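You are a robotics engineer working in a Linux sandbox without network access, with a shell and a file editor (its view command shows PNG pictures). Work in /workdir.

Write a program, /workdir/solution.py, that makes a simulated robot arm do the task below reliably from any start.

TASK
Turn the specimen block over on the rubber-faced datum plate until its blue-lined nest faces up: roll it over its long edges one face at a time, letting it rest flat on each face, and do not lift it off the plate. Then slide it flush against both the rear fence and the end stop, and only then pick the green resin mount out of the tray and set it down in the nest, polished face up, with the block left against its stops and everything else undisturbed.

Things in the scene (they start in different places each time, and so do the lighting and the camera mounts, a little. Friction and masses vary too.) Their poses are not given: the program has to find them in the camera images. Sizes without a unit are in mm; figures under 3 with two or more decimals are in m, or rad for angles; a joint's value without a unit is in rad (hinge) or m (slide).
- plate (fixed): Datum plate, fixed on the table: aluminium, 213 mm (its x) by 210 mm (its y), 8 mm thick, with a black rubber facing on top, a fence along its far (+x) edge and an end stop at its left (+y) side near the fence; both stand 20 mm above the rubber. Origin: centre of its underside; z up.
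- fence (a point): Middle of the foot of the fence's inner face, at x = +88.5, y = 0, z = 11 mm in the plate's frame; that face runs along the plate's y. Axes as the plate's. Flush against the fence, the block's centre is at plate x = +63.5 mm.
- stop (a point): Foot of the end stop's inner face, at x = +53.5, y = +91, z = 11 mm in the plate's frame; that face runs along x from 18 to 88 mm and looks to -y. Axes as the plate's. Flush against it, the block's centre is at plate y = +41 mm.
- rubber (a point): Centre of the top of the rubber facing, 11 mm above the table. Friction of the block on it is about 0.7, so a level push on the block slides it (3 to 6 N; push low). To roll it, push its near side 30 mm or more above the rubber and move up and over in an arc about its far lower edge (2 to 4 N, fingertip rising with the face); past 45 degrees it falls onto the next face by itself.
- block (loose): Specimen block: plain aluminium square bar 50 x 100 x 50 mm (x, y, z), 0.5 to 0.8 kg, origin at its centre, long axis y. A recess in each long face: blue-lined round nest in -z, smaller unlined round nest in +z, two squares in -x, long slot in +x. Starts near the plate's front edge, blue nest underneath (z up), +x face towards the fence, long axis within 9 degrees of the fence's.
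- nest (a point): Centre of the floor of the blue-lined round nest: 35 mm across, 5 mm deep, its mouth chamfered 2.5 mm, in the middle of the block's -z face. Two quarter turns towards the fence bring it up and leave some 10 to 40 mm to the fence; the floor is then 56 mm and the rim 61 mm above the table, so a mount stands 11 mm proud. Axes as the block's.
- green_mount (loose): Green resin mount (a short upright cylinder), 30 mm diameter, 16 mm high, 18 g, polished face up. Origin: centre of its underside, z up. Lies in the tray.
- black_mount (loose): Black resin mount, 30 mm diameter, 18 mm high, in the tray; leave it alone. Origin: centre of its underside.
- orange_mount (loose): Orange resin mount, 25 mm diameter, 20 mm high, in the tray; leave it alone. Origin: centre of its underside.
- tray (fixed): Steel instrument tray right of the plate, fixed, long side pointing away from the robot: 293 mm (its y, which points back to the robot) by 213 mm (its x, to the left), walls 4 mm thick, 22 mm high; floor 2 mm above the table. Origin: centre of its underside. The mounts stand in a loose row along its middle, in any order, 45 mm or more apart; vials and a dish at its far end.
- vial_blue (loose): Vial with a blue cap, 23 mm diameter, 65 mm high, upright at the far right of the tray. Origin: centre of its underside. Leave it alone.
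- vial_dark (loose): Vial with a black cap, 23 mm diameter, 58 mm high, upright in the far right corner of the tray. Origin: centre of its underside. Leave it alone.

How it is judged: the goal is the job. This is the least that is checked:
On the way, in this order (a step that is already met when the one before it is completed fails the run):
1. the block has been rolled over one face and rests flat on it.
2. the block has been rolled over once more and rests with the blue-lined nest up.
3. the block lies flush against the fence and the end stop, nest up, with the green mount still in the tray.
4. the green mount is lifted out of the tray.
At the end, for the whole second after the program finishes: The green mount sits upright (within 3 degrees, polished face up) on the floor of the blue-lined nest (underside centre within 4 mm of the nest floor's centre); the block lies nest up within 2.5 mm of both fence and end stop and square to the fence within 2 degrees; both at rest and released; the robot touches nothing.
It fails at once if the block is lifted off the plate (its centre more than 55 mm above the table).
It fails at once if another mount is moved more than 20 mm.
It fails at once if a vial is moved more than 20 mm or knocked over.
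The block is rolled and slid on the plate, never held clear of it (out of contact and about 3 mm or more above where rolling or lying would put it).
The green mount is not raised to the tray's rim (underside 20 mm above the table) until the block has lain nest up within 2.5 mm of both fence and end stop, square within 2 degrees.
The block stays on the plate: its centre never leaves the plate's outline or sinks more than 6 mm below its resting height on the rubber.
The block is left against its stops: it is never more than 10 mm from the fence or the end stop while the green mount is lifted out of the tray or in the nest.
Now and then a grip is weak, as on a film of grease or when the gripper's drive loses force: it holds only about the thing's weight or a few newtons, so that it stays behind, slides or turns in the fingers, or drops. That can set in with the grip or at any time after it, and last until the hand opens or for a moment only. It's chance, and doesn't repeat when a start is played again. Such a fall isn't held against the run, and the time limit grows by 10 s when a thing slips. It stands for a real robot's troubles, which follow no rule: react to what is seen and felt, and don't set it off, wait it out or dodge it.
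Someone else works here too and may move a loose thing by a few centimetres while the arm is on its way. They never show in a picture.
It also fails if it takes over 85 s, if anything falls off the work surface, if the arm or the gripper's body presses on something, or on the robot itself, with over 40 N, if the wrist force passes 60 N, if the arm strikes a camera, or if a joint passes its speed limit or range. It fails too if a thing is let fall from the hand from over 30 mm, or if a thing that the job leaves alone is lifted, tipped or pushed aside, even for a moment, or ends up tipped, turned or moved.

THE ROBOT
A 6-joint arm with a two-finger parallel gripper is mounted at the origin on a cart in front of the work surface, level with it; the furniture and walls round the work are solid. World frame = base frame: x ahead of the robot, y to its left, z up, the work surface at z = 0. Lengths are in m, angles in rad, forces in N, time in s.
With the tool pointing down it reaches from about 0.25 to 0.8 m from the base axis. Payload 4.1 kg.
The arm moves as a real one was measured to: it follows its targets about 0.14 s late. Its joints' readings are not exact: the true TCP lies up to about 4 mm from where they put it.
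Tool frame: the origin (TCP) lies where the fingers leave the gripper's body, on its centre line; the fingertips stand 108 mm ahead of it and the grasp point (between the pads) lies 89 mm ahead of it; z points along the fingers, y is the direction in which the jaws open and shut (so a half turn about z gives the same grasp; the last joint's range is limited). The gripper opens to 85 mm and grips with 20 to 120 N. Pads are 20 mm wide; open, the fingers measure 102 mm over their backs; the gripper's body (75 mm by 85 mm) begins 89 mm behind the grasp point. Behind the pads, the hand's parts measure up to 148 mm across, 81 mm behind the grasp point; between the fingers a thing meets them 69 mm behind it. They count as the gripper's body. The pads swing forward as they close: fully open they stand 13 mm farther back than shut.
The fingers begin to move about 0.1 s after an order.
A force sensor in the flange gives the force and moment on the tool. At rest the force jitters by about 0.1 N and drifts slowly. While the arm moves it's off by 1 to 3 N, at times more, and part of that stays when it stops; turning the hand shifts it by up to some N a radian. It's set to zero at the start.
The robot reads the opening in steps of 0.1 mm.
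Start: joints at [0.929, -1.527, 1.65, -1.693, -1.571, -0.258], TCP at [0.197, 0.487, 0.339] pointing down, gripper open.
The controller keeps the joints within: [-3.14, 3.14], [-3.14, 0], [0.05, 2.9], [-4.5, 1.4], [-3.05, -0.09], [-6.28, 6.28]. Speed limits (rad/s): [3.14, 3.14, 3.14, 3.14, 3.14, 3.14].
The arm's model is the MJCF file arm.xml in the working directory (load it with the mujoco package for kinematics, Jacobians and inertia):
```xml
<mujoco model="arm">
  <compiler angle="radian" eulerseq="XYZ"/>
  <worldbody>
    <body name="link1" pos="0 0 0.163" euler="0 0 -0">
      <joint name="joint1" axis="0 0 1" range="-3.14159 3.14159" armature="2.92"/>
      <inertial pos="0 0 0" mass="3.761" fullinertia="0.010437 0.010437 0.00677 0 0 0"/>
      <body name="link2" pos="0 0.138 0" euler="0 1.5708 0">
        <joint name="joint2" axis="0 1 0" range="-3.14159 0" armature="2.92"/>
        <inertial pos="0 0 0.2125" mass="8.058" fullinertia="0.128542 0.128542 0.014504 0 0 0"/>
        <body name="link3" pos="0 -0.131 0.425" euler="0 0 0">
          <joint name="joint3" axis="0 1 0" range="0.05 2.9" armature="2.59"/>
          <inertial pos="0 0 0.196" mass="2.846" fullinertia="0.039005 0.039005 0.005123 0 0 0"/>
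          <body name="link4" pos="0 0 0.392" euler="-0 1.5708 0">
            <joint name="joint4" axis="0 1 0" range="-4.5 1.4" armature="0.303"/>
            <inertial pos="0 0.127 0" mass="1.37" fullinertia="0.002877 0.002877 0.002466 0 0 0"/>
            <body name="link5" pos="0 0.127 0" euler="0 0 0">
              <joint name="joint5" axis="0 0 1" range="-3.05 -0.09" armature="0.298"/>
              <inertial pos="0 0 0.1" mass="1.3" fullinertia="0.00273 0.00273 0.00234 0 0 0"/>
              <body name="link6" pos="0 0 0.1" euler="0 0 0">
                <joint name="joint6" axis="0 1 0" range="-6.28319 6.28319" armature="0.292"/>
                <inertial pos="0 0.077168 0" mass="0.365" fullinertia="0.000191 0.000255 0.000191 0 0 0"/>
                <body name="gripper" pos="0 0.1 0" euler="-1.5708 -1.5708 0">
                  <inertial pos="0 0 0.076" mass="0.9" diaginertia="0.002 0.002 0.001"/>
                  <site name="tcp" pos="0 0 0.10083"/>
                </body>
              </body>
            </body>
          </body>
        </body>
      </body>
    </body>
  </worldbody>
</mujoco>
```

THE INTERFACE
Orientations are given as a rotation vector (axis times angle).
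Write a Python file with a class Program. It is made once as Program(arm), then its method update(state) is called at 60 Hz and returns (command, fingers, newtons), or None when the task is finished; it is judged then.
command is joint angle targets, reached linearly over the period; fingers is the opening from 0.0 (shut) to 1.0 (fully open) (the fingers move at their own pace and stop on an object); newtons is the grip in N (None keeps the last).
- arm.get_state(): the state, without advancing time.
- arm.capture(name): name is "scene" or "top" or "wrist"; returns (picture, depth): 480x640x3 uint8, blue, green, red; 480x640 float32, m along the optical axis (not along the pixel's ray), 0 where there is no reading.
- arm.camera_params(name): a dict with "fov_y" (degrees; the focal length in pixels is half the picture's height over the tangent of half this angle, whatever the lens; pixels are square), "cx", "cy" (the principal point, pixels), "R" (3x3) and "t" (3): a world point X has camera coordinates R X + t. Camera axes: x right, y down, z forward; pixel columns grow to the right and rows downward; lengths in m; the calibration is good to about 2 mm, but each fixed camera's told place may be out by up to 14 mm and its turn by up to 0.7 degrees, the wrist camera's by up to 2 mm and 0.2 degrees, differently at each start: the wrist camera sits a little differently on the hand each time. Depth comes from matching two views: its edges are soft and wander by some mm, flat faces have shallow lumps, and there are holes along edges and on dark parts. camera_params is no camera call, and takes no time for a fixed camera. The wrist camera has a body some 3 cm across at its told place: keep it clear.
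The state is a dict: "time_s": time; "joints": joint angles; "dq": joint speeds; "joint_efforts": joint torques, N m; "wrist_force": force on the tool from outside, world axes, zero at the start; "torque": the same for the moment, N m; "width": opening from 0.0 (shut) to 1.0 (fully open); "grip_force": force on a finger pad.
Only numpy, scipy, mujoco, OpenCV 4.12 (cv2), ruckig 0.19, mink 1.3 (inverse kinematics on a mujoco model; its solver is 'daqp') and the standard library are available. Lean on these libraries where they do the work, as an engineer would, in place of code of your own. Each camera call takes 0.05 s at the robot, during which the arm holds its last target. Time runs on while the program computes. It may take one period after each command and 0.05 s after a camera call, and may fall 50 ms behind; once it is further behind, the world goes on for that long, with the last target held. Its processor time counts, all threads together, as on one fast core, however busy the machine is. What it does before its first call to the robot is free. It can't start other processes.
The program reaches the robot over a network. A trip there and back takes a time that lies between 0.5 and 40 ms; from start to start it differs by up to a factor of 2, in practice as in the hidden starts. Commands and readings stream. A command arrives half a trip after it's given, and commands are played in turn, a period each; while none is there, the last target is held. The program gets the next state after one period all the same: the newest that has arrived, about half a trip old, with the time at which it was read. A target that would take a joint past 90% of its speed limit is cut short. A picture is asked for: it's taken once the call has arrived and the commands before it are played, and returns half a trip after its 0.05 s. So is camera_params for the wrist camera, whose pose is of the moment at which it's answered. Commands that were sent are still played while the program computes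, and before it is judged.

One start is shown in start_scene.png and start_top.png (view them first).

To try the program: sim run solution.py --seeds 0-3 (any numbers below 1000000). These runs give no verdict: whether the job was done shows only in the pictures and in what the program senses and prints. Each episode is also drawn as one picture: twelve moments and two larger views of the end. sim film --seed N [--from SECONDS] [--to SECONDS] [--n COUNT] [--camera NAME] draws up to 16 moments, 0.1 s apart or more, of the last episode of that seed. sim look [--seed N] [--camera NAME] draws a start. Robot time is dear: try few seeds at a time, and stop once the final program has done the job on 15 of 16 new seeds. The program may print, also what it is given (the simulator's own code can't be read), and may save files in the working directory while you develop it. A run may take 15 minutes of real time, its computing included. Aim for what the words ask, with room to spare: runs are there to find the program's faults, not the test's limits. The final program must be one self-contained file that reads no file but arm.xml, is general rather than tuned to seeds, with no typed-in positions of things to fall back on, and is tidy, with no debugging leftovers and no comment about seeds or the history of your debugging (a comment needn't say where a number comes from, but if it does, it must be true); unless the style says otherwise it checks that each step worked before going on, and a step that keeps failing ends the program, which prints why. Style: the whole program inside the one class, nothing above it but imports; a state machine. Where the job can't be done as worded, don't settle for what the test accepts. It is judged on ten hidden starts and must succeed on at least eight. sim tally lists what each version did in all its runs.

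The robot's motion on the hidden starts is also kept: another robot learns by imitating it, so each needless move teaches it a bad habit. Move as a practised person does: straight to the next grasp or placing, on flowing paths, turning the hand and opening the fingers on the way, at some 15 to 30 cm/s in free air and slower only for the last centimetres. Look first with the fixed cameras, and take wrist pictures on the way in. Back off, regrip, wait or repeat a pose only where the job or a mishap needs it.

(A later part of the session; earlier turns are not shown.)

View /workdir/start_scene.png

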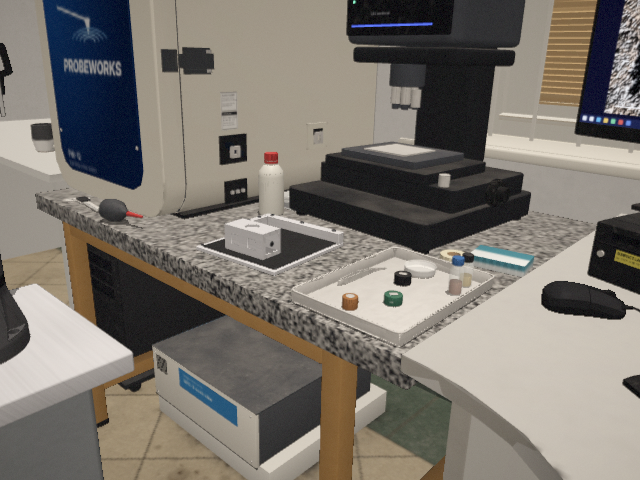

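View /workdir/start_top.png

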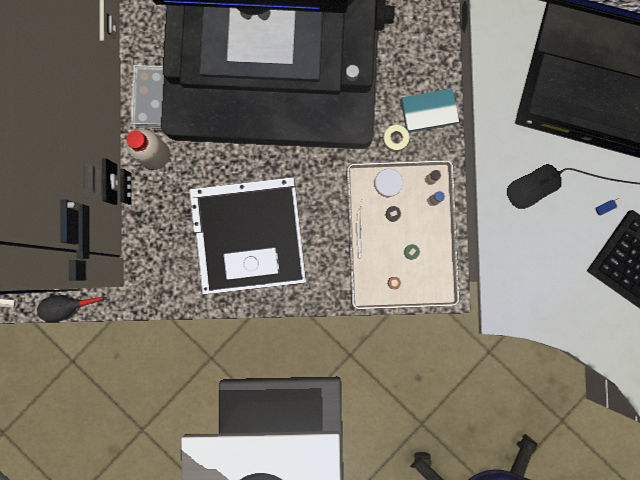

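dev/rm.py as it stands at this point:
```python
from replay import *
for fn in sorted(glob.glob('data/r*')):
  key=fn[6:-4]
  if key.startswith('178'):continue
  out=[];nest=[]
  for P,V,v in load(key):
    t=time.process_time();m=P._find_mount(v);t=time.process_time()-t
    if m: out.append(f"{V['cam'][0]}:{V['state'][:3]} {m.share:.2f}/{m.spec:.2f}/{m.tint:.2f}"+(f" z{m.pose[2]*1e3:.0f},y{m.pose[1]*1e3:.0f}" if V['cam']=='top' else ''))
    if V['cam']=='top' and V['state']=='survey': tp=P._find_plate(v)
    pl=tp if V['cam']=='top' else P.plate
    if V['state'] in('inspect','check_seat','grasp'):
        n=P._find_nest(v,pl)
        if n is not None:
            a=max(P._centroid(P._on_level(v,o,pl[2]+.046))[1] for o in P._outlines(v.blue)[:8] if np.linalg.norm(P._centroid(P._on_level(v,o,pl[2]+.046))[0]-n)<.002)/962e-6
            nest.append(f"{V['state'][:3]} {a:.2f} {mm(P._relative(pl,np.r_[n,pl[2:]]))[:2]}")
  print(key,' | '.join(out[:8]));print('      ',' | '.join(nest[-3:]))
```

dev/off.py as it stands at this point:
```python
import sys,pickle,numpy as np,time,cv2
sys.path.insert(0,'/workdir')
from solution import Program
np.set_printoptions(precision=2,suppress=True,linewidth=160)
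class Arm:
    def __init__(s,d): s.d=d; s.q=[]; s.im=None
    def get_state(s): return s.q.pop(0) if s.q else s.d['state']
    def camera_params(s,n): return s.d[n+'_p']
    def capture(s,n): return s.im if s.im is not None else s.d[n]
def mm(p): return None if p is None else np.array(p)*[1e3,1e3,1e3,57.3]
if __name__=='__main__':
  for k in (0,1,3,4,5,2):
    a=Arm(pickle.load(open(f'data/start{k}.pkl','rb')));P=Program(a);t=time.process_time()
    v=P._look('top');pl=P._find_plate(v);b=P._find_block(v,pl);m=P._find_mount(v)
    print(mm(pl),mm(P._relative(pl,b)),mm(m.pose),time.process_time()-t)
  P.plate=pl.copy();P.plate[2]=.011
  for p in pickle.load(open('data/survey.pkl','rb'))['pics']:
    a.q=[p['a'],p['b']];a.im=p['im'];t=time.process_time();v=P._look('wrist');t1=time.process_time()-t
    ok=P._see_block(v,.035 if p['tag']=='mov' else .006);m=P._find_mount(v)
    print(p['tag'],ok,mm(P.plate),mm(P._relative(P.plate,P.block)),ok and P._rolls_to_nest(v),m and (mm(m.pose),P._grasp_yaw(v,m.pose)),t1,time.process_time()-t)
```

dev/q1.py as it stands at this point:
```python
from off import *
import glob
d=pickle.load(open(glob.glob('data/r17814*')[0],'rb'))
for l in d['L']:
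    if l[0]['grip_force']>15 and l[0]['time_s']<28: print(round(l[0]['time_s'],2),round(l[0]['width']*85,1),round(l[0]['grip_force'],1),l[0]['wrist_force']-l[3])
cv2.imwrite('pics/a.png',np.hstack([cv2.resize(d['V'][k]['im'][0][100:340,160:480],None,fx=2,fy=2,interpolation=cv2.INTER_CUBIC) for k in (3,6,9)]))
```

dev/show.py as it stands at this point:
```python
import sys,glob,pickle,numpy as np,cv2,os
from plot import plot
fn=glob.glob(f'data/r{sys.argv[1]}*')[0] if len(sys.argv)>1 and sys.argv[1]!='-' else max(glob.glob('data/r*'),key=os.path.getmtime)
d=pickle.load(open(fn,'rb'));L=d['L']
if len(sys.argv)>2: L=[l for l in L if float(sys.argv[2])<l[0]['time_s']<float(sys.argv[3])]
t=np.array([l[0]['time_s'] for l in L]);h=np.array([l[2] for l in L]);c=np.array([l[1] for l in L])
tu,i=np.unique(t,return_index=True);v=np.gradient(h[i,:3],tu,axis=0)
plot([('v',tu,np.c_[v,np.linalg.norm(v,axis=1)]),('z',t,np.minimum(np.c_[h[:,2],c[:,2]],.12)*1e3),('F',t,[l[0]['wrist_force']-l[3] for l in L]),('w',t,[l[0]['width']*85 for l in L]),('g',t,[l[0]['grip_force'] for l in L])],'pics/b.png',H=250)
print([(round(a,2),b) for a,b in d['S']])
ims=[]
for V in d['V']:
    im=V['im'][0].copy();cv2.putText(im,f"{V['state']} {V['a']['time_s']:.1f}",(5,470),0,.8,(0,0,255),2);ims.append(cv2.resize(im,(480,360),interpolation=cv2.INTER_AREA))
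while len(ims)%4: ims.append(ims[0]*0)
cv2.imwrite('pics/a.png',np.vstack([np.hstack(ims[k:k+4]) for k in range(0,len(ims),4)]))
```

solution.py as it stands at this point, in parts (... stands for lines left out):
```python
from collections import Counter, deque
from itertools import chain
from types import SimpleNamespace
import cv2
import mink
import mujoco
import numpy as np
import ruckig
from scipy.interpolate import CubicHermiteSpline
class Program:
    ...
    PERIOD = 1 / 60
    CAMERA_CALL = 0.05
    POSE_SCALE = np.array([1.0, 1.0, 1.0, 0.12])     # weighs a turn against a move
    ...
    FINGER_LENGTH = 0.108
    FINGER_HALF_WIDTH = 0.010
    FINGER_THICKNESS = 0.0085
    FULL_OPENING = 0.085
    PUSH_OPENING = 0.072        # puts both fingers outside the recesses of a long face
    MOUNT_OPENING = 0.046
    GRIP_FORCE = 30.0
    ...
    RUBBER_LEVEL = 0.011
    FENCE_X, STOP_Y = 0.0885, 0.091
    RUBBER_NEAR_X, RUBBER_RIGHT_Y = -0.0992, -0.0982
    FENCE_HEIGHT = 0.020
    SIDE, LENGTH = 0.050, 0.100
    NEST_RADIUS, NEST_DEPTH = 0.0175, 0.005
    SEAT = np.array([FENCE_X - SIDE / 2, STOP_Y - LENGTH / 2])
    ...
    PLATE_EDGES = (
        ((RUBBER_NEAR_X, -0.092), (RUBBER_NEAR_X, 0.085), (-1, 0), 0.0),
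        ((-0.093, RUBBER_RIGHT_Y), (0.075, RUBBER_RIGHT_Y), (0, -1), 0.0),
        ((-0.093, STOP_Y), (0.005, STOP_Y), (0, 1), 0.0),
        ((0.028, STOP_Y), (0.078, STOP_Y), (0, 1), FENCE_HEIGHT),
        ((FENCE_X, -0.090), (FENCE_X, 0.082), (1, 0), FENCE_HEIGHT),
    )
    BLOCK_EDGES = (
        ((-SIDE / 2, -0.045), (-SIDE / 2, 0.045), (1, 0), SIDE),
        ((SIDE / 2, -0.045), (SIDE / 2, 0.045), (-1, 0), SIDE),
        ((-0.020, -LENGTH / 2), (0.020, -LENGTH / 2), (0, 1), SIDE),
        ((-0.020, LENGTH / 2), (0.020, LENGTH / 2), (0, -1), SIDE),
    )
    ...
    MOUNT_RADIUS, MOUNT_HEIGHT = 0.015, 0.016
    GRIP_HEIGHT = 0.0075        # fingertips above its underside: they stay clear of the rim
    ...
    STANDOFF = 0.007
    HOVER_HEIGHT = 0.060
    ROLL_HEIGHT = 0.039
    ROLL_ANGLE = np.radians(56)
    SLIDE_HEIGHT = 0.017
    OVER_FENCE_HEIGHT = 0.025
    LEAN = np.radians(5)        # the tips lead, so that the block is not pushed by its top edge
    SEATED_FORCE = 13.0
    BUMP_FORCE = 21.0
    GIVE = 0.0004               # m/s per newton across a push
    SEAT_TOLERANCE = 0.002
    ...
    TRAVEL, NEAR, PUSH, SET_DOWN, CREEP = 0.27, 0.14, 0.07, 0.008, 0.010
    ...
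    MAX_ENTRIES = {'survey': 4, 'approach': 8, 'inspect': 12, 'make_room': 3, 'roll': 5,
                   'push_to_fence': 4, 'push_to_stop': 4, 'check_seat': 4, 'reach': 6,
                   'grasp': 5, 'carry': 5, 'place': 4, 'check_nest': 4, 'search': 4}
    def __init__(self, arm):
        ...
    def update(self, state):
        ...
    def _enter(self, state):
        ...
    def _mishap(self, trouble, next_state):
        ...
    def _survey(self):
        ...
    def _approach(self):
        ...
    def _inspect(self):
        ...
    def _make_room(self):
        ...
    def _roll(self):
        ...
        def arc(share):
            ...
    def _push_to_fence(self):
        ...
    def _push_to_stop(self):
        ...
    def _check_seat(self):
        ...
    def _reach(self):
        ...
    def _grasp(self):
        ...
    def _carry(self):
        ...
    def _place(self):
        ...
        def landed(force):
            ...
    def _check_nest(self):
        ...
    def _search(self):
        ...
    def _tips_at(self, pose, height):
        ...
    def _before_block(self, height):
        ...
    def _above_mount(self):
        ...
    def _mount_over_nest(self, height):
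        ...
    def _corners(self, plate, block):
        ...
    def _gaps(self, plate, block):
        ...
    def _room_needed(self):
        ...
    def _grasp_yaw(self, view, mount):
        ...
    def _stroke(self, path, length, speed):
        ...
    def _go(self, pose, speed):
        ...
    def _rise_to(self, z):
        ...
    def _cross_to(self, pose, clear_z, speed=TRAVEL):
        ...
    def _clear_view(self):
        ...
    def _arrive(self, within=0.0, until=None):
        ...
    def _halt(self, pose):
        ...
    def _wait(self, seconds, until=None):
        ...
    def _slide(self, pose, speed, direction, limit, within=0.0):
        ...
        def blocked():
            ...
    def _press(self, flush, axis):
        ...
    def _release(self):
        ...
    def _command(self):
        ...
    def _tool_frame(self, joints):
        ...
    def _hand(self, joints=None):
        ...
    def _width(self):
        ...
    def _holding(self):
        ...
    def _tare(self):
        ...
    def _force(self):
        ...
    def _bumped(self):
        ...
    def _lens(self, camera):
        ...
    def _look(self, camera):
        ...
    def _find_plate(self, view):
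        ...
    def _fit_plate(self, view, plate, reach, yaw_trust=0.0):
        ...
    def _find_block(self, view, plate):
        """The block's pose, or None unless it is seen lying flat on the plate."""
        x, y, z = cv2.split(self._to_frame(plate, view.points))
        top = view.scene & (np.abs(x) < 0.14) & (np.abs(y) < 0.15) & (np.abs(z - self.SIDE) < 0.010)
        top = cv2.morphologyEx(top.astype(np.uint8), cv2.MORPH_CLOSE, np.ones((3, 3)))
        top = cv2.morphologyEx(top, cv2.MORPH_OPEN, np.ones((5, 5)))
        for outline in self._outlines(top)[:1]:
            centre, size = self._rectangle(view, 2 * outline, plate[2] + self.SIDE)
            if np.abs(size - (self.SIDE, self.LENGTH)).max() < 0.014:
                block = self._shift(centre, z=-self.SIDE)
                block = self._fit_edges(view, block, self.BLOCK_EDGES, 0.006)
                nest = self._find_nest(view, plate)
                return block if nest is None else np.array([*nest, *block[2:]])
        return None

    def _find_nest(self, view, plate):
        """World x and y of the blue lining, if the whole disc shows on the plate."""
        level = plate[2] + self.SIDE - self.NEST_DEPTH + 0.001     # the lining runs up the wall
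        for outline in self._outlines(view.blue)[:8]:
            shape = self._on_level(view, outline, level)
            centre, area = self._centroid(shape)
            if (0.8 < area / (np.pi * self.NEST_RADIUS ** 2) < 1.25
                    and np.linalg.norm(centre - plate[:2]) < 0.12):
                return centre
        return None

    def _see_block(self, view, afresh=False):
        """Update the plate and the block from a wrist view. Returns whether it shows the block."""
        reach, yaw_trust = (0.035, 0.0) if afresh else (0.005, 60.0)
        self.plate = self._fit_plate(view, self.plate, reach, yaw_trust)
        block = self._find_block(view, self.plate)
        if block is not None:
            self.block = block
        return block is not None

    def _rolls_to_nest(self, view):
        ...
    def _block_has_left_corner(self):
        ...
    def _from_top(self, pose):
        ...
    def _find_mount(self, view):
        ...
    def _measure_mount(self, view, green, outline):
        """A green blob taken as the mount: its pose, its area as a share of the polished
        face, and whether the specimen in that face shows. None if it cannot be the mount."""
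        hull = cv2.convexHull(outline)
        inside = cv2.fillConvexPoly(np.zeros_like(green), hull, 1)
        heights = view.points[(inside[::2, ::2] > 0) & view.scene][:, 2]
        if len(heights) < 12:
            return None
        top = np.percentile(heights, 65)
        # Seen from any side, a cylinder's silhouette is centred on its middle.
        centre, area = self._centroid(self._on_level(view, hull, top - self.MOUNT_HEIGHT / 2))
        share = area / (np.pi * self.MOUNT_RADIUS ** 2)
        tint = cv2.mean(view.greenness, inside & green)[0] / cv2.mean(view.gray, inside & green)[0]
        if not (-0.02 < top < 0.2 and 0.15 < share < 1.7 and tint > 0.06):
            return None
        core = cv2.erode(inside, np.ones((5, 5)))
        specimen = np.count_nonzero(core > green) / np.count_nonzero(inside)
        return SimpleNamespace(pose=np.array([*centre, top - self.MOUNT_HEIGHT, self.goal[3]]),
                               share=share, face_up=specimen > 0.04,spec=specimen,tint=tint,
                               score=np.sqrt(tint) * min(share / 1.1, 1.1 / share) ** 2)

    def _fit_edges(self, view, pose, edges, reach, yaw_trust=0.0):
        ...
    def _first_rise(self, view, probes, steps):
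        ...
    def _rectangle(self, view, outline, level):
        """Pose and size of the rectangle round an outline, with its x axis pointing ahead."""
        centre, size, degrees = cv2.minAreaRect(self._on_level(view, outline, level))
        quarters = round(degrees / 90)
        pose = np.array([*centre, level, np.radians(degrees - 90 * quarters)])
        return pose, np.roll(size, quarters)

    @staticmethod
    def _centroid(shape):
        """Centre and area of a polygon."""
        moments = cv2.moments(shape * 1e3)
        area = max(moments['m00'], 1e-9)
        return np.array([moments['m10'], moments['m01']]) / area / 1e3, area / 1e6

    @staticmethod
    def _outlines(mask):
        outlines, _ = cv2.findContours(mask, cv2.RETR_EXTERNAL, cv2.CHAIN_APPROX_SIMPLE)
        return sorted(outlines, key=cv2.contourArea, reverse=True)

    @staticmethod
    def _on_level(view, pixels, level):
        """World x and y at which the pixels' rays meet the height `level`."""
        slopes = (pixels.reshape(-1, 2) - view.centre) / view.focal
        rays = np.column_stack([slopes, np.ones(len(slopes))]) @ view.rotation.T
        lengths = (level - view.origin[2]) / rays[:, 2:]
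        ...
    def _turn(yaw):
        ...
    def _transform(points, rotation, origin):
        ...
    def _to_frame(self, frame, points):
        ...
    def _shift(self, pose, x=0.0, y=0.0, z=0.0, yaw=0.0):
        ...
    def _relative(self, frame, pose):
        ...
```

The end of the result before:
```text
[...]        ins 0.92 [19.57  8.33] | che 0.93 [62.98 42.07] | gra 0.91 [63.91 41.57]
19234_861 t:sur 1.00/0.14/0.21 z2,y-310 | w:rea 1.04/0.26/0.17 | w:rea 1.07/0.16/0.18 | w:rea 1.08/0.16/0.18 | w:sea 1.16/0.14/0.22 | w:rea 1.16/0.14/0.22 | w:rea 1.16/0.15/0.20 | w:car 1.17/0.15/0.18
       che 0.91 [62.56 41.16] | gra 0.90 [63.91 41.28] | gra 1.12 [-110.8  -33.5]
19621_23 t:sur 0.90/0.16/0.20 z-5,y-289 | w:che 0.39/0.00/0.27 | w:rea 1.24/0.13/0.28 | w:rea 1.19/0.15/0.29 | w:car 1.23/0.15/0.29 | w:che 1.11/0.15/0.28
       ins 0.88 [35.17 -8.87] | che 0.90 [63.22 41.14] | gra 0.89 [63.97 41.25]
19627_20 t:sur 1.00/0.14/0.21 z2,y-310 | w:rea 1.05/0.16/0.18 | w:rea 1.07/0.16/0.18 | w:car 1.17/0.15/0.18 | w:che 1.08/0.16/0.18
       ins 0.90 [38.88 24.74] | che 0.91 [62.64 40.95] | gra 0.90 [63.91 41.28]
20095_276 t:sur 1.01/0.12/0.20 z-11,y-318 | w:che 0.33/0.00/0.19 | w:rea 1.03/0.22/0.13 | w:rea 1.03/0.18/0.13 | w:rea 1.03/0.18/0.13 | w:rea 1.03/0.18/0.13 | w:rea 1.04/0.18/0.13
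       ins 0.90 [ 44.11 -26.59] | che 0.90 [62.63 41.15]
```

```bash
cd /workdir; python - <<'E'
s=open('solution.py').read()
def rep(a,b):
    global s
    assert s.count(a)==1,(a,s.count(a)); s=s.replace(a,b)
def sect(a,b,new):
    global s
    i=s.index(a);j=s.index(b,i);s=s[:i]+new+s[j:]
sect("        for outline in self._outlines(view.blue)[:8]:","    def _see_block",'''        for outline in self._outlines(view.blue)[:8]:
            centre, area = self._centroid(self._on_level(view, outline, level))
            if (0.8 < area / (np.pi * self.NEST_RADIUS ** 2) < 1.15
                    and np.linalg.norm(centre - plate[:2]) < 0.12):
                heights = self._heights(view, cv2.fillPoly(np.zeros_like(view.blue), [outline], 1))
                if len(heights) and abs(np.median(heights) - level) < 0.015:
                    return centre
        return None

''')
rep("view.points[(inside[::2, ::2] > 0) & view.scene][:, 2]","self._heights(view, inside)")
rep("""    @staticmethod
    def _centroid""","""    @staticmethod
    def _heights(view, mask):
        return view.points[(mask[::2, ::2] > 0) & view.scene][:, 2]

    @staticmethod
    def _centroid""")
open('solution.py','w').write(s)
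E
python dev/rm.py | grep -v t:sur
sed -i 's/spec=specimen,tint=tint,//' solution.py; grep -n "face_up=" solution.py; awk 'length>100{print FNR}' solution.py; sim run solution.py --seeds 106,200-206
```

```text
       ins 0.91 [41.36 18.89] | che 0.91 [63.17 40.73] | gra 0.89 [63.82 41.05]
       ins 0.91 [ 37.32 -17.32] | che 0.91 [62.43 40.9 ] | gra 0.91 [63.76 40.89]
       ins 0.91 [ 27.54 -16.16] | che 0.91 [63.23 40.89] | gra 0.90 [63.74 41.5 ]
       che 0.90 [63.43 41.07] | che 0.90 [63.37 40.9 ] | che 0.90 [63.45 40.91]
       ins 0.92 [34.82 -6.55] | che 0.92 [60.85 41.21] | gra 0.91 [63.82 41.67]
       ins 0.89 [32.07 -9.14] | che 0.90 [63.  41.1] | gra 0.86 [64.07 41.01]
       ins 0.91 [ 29.29 -21.32] | che 0.90 [63.05 41.57] | gra 0.91 [63.56 41.14]
       ins 0.93 [32.64 20.45] | che 0.93 [63.63 41.86] | gra 0.92 [63.38 41.59]
       ins 0.91 [43.16 -2.99] | che 0.92 [63.08 41.19] | gra 0.92 [64.03 41.74]
       che 0.90 [63.03 41.5 ] | gra 0.87 [64.   41.52] | gra 0.87 [64.   41.52]
       ins 0.89 [ 36.4 -23.8] | che 0.90 [63.1  41.14] | gra 0.89 [63.97 41.25]
       che 0.92 [63.17 41.36] | gra 0.94 [63.95 41.21] | gra 0.95 [63.88 41.25]
       ins 0.92 [19.57  8.33] | che 0.93 [62.98 42.07] | gra 0.91 [63.91 41.57]
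       che 0.91 [62.56 41.16] | gra 0.90 [63.91 41.28] | gra 0.90 [63.91 41.28]
       ins 0.88 [35.17 -8.87] | che 0.90 [63.22 41.14] | gra 0.89 [63.97 41.25]
       ins 0.90 [38.88 24.74] | che 0.91 [62.64 40.95] | gra 0.90 [63.91 41.28]
       ins 0.90 [ 44.11 -26.59] | che 0.90 [62.63 41.15]
807:                               share=share, face_up=specimen > 0.04,
seed 106: ran (20.53 s)
  peaks (forces smoothed over 0.04 s; joint_speed as a share of its limit): {'wrist_N': 20.37, 'joint_speed': 0.26}
  printed:
    Done: the mount is 1.5 mm from the centre of the nest, the block 1.1 mm from flush.
seed 200: ran (20.29 s)
  peaks (forces smoothed over 0.04 s; joint_speed as a share of its limit): {'wrist_N': 22.26, 'joint_speed': 0.26}
  printed:
    Done: the mount is 0.2 mm from the centre of the nest, the block 1.2 mm from flush.
seed 201: ran (20.67 s)
  peaks (forces smoothed over 0.04 s; joint_speed as a share of its limit): {'wrist_N': 20.39, 'joint_speed': 0.25}
  printed:
    Done: the mount is 1.0 mm from the centre of the nest, the block 1.3 mm from flush.
seed 202: ran (20.67 s)
  peaks (forces smoothed over 0.04 s; joint_speed as a share of its limit): {'wrist_N': 22.74, 'joint_speed': 0.28}
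  printed:
    Done: the mount is 0.9 mm from the centre of the nest, the block 1.1 mm from flush.
seed 203: ran (20.17 s)
  peaks (forces smoothed over 0.04 s; joint_speed as a share of its limit): {'wrist_N': 20.06, 'joint_speed': 0.25}
  printed:
    Done: the mount is 0.6 mm from the centre of the nest, the block 0.5 mm from flush.
seed 204: ran (20.74 s)
  peaks (forces smoothed over 0.04 s; joint_speed as a share of its limit): {'wrist_N': 21.13, 'joint_speed': 0.25}
  printed:
    Done: the mount is 0.9 mm from the centre of the nest, the block 1.0 mm from flush.
seed 205: ran (20.83 s)
  peaks (forces smoothed over 0.04 s; joint_speed as a share of its limit): {'wrist_N': 23.33, 'joint_speed': 0.26}
  printed:
    Done: the mount is 1.0 mm from the centre of the nest, the block 1.1 mm from flush.
seed 206: ran (20.54 s)
  peaks (forces smoothed over 0.04 s; joint_speed as a share of its limit): {'wrist_N': 21.41, 'joint_speed': 0.27}
  printed:
    Done: the mount is 0.5 mm from the centre of the nest, the block 1.3 mm from flush.
seed 106 drawn, picture: /workdir/pics/film_46_106.png
seed 200 drawn, picture: /workdir/pics/film_46_200.png
seed 201 drawn, picture: /workdir/pics/film_46_201.png
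seed 202 drawn, picture: /workdir/pics/film_46_202.png
seed 203 drawn, picture: /workdir/pics/film_46_203.png
seed 204 drawn, picture: /workdir/pics/film_46_204.png
seed 205 drawn, picture: /workdir/pics/film_46_205.png
seed 206 drawn, picture: /workdir/pics/film_46_206.png
8 run
```

```bash
cd /workdir; sim tally solution.py; sim film --seed 202 --from 3.3 --to 8.0 --n 16 --camera scene; sim run solution.py --seeds 207-215
```

```text
versions 1-1: 6 runs
version 2, dev/survey.py: 1 runs, on seeds 0; peak wrist force 2 N, highest fall 0 mm, largest shift of a thing to be left alone 0 mm
version 3, dev/dbg.py: 1 runs, on seeds 0; peak wrist force 18 N, highest fall 2 mm, largest shift of a thing to be left alone 0 mm
version 4, dev/dbg.py: 1 runs, on seeds 0; peak wrist force 26 N, highest fall 2 mm, largest shift of a thing to be left alone 0 mm
version 5, dev/dbg.py: 4 runs, on seeds 1-4; peak wrist force 23 N, highest fall 2 mm, largest shift of a thing to be left alone 0 mm
version 6, dev/dbg.py: 5 runs, on seeds 1,5-8; peak wrist force 23 N, highest fall 2 mm, largest shift of a thing to be left alone 0 mm
version 7, dev/dbg.py: 4 runs, on seeds 9-12; peak wrist force 71 N, highest fall 2 mm, largest shift of a thing to be left alone 0 mm
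version 8, dev/dbg.py: 4 runs, on seeds 9-12; peak wrist force 22 N, highest fall 56 mm, largest shift of a thing to be left alone 0 mm
version 9, dev/dbg.py: 2 runs, on seeds 9-10; peak wrist force 22 N, highest fall 2 mm, largest shift of a thing to be left alone 0 mm
version 10, solution.py: 8 runs, on seeds 100-107; peak wrist force 22 N, highest fall 2 mm, largest shift of a thing to be left alone 0 mm
version 11, dev/dbg.py: 1 runs, on seeds 106; peak wrist force 20 N, highest fall 1 mm, largest shift of a thing to be left alone 0 mm
version 12, dev/dbg.py: 1 runs, on seeds 106; peak wrist force 20 N, highest fall 1 mm, largest shift of a thing to be left alone 0 mm
version 13, solution.py as it stands: 8 runs, on seeds 106,200-206; peak wrist force 23 N, highest fall 2 mm, largest shift of a thing to be left alone 0 mm
picture: /workdir/pics/part_0_202.png
seed 207: ran (20.29 s)
  peaks (forces smoothed over 0.04 s; joint_speed as a share of its limit): {'wrist_N': 23.96, 'joint_speed': 0.28}
  printed:
    Done: the mount is 1.1 mm from the centre of the nest, the block 0.5 mm from flush.
seed 208: ran (20.12 s)
  peaks (forces smoothed over 0.04 s; joint_speed as a share of its limit): {'wrist_N': 20.67, 'joint_speed': 0.25}
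  printed:
    Done: the mount is 1.0 mm from the centre of the nest, the block 1.5 mm from flush.
seed 209: ran (20.25 s)
  peaks (forces smoothed over 0.04 s; joint_speed as a share of its limit): {'wrist_N': 20.69, 'joint_speed': 0.27}
  printed:
    Done: the mount is 0.8 mm from the centre of the nest, the block 1.3 mm from flush.
seed 210: ran (20.88 s)
  peaks (forces smoothed over 0.04 s; joint_speed as a share of its limit): {'wrist_N': 20.29, 'joint_speed': 0.27}
  printed:
    Done: the mount is 0.4 mm from the centre of the nest, the block 1.8 mm from flush.
seed 211: ran (20.57 s)
  peaks (forces smoothed over 0.04 s; joint_speed as a share of its limit): {'wrist_N': 22.65, 'joint_speed': 0.28}
  printed:
    0.4 s, survey: the top camera misses the plate, the block or the mount
    Done: the mount is 0.3 mm from the centre of the nest, the block 1.1 mm from flush.
seed 212: ran (20.66 s)
  peaks (forces smoothed over 0.04 s; joint_speed as a share of its limit): {'wrist_N': 19.09, 'joint_speed': 0.28}
  printed:
    Done: the mount is 0.4 mm from the centre of the nest, the block 0.6 mm from flush.
seed 213: ran (20.69 s)
  peaks (forces smoothed over 0.04 s; joint_speed as a share of its limit): {'wrist_N': 21.19, 'joint_speed': 0.25}
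  printed:
    Done: the mount is 0.9 mm from the centre of the nest, the block 1.2 mm from flush.
seed 214: ran (20.52 s)
  peaks (forces smoothed over 0.04 s; joint_speed as a share of its limit): {'wrist_N': 18.38, 'joint_speed': 0.28}
  printed:
    Done: the mount is 0.8 mm from the centre of the nest, the block 0.9 mm from flush.
seed 215: ran (20.58 s)
  peaks (forces smoothed over 0.04 s; joint_speed as a share of its limit): {'wrist_N': 22.0, 'joint_speed': 0.28}
  printed:
    Done: the mount is 1.1 mm from the centre of the nest, the block 1.1 mm from flush.
seed 207 drawn, picture: /workdir/pics/film_55_207.png
seed 208 drawn, picture: /workdir/pics/film_55_208.png
seed 209 drawn, picture: /workdir/pics/film_55_209.png
seed 210 drawn, picture: /workdir/pics/film_55_210.png
seed 211 drawn, picture: /workdir/pics/film_55_211.png
seed 212 drawn, picture: /workdir/pics/film_55_212.png
seed 213 drawn, picture: /workdir/pics/film_55_213.png
seed 214 drawn, picture: /workdir/pics/film_55_214.png
seed 215 drawn, picture: /workdir/pics/film_55_215.png
9 run
```

View /workdir/pics/part_0_202.png

```bash
cd /workdir; python - <<'E'
import cv2,glob,numpy as np
t=[]
for s in range(200,216):
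    im=cv2.imread(glob.glob(f'pics/film_*_{s}.png')[0]);a=im[675:,:600][130:330,170:450].copy();b=im[675:,600:][120:320,150:450]
    a=np.hstack([a,b[:,100:]]);cv2.putText(a,str(s),(3,18),0,.6,(0,0,255),2);t.append(a)
cv2.imwrite('pics/a.png',np.vstack([np.hstack(t[k:k+4]) for k in range(0,16,4)]))
E
cat > dev/cap2.py <<'E'
import pickle
class Program:
    def __init__(s, arm):
        d=dict(state=arm.get_state(),top_p=arm.camera_params('top'),wrist_p=arm.camera_params('wrist'))
        d['tops']=[arm.capture('top') for _ in range(6)]
        pickle.dump(d,open('/workdir/data/top211.pkl','wb'))
    def update(s,st): return None
E
sim run dev/cap2.py --seeds 211 | head -1
cat > dev/q4.py <<'E'
from off import *
d=pickle.load(open('data/top211.pkl','rb'));a=Arm(d);P=Program(a);ims=[]
for im in d['tops']:
    a.im=im;v=P._look('top');pl=P._find_plate(v);m=P._find_mount(v);b=None;size=None
    if pl is not None:
        b=P._find_block(v,pl);x,y,z=cv2.split(P._to_frame(pl,v.points))
        top=(v.scene&(abs(x)<.14)&(abs(y)<.15)&(abs(z-.05)<.01)).astype('u1');raw=top.copy()
        top=cv2.morphologyEx(cv2.morphologyEx(top,cv2.MORPH_CLOSE,np.ones((3,3))),cv2.MORPH_OPEN,np.ones((5,5)))
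        o=P._outlines(top);size=o and P._rectangle(v,2*o[0],pl[2]+.05)[1]*1e3
        ims.append(cv2.resize(np.vstack([im[0][::2,::2][85:155,90:165],np.dstack([v.scene*np.uint8(120),raw*200,top*200])[85:155,90:165]]),None,fx=4,fy=4,interpolation=0))
    print(mm(pl),mm(b),size,m and m.share)
cv2.imwrite('pics/b.png',np.hstack(ims))
E
python dev/q4.py
```

View /workdir/pics/a.png

View /workdir/pics/b.png

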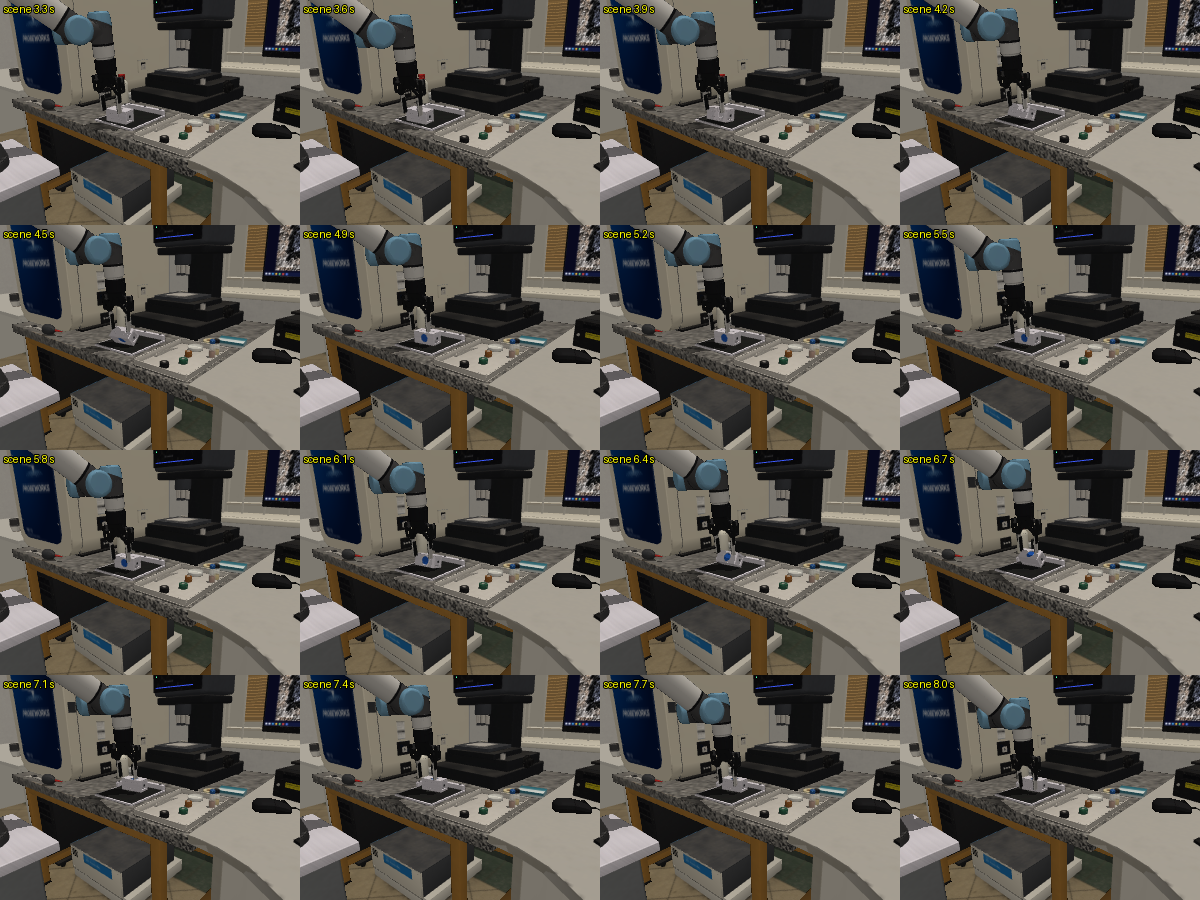

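```text
seed 211: ran (1.71 s)
[550.8  -35.01   2.59   1.48] None [35.68 87.4 ] 1.0011682584311554
[550.86 -34.9    1.46   1.48] [485.6  -21.07   1.46   2.81] [43.64 95.42] 1.0030019366109388
[550.82 -34.96   2.03   1.5 ] [485.61 -21.12   2.03   2.8 ] [39.66 91.42] 0.9960412639286387
[550.84 -34.98   2.29   1.46] [485.57 -21.14   2.29   2.83] [39.65 87.44] 1.0014058138663833
[550.87 -34.95   1.82   1.48] [485.59 -21.1    1.82   2.8 ] [43.63 95.31] 0.9977134955027369
[550.88 -34.92   1.61   1.47] [485.58 -21.08   1.61   2.84] [39.66 95.4 ] 0.9995933547285681
```

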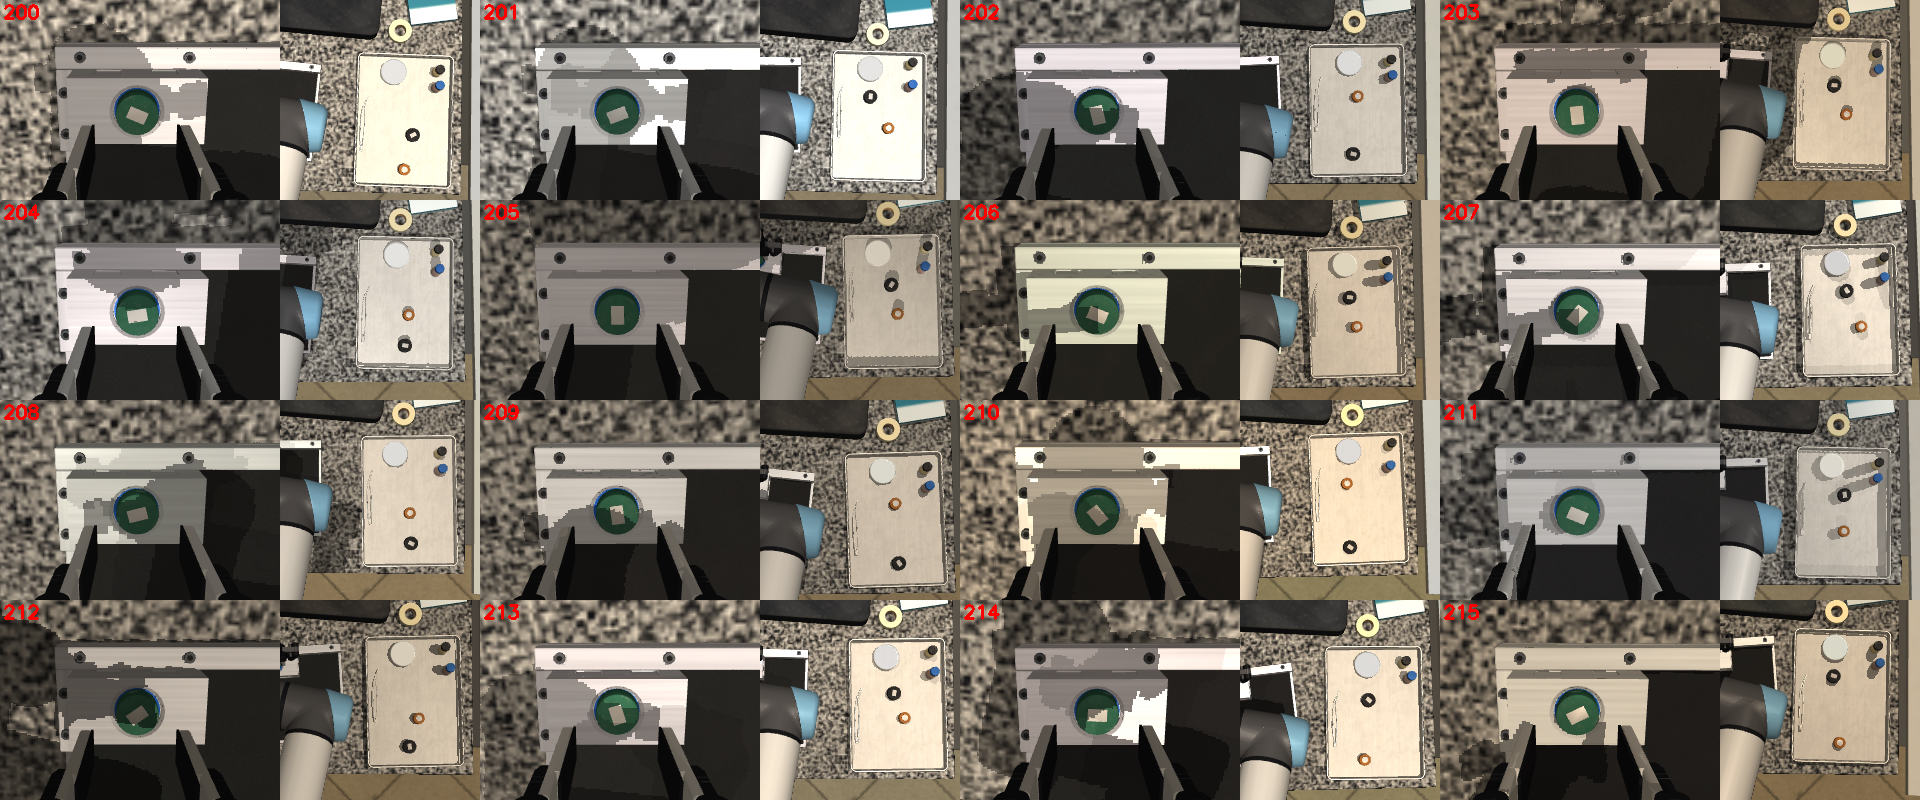

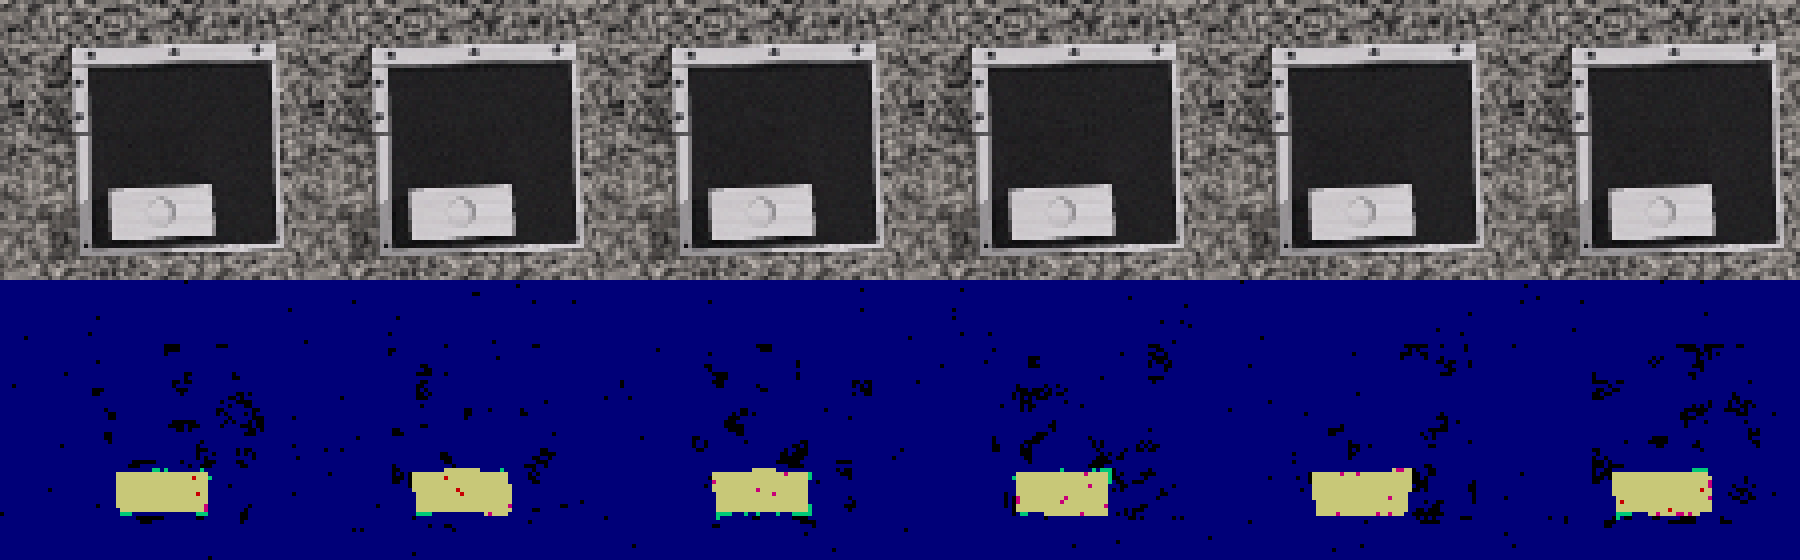

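```bash
cd /workdir; python - <<'E'
s=open('solution.py').read()
a="""            if np.abs(size - (self.SIDE, self.LENGTH)).max() < 0.014:
"""
b="""            pixel = (view.origin[2] - centre[2]) / view.focal
            if np.abs(size - (self.SIDE, self.LENGTH)).max() < 0.011 + 6 * pixel:
"""
assert s.count(a)==1; open('solution.py','w').write(s.replace(a,b))
E
python dev/q4.py; sim run solution.py --seeds 211,300-302; sim tally solution.py | tail -3; grep -niE "seed|debug|pickle|open\(" solution.py; awk 'length>100{print FNR}' solution.py
```

```text
[550.8  -35.01   2.59   1.48] [485.58 -21.15   2.59   2.8 ] [35.68 87.4 ] 1.0011682584311554
[550.86 -34.9    1.46   1.48] [485.6  -21.07   1.46   2.81] [43.64 95.42] 1.0030019366109388
[550.82 -34.96   2.03   1.5 ] [485.61 -21.12   2.03   2.8 ] [39.66 91.42] 0.9960412639286387
[550.84 -34.98   2.29   1.46] [485.57 -21.14   2.29   2.83] [39.65 87.44] 1.0014058138663833
[550.87 -34.95   1.82   1.48] [485.59 -21.1    1.82   2.8 ] [43.63 95.31] 0.9977134955027369
[550.88 -34.92   1.61   1.47] [485.58 -21.08   1.61   2.84] [39.66 95.4 ] 0.9995933547285681
seed 211: ran (20.17 s)
  peaks (forces smoothed over 0.04 s; joint_speed as a share of its limit): {'wrist_N': 22.63, 'joint_speed': 0.28}
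  printed:
    Done: the mount is 0.3 mm from the centre of the nest, the block 1.0 mm from flush.
seed 300: ran (20.3 s)
  peaks (forces smoothed over 0.04 s; joint_speed as a share of its limit): {'wrist_N': 19.61, 'joint_speed': 0.25}
  printed:
    Done: the mount is 1.2 mm from the centre of the nest, the block 1.2 mm from flush.
seed 301: ran (20.36 s)
  peaks (forces smoothed over 0.04 s; joint_speed as a share of its limit): {'wrist_N': 18.73, 'joint_speed': 0.28}
  printed:
    Done: the mount is 0.9 mm from the centre of the nest, the block 1.1 mm from flush.
seed 302: ran (21.1 s)
  peaks (forces smoothed over 0.04 s; joint_speed as a share of its limit): {'wrist_N': 22.79, 'joint_speed': 0.25}
  printed:
    Done: the mount is 1.1 mm from the centre of the nest, the block 1.0 mm from flush.
seed 211 drawn, picture: /workdir/pics/film_60_211.png
seed 300 drawn, picture: /workdir/pics/film_60_300.png
seed 301 drawn, picture: /workdir/pics/film_60_301.png
seed 302 drawn, picture: /workdir/pics/film_60_302.png
4 run
version 13, solution.py: 17 runs, on seeds 106,200-215; peak wrist force 24 N, highest fall 2 mm, largest shift of a thing to be left alone 0 mm
version 14, dev/cap2.py: 1 runs, on seeds 211; peak wrist force 0 N, highest fall 0 mm, largest shift of a thing to be left alone 0 mm
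version 15, solution.py as it stands: 4 runs, on seeds 211,300-302; peak wrist force 23 N, highest fall 2 mm, largest shift of a thing to be left alone 0 mm
```

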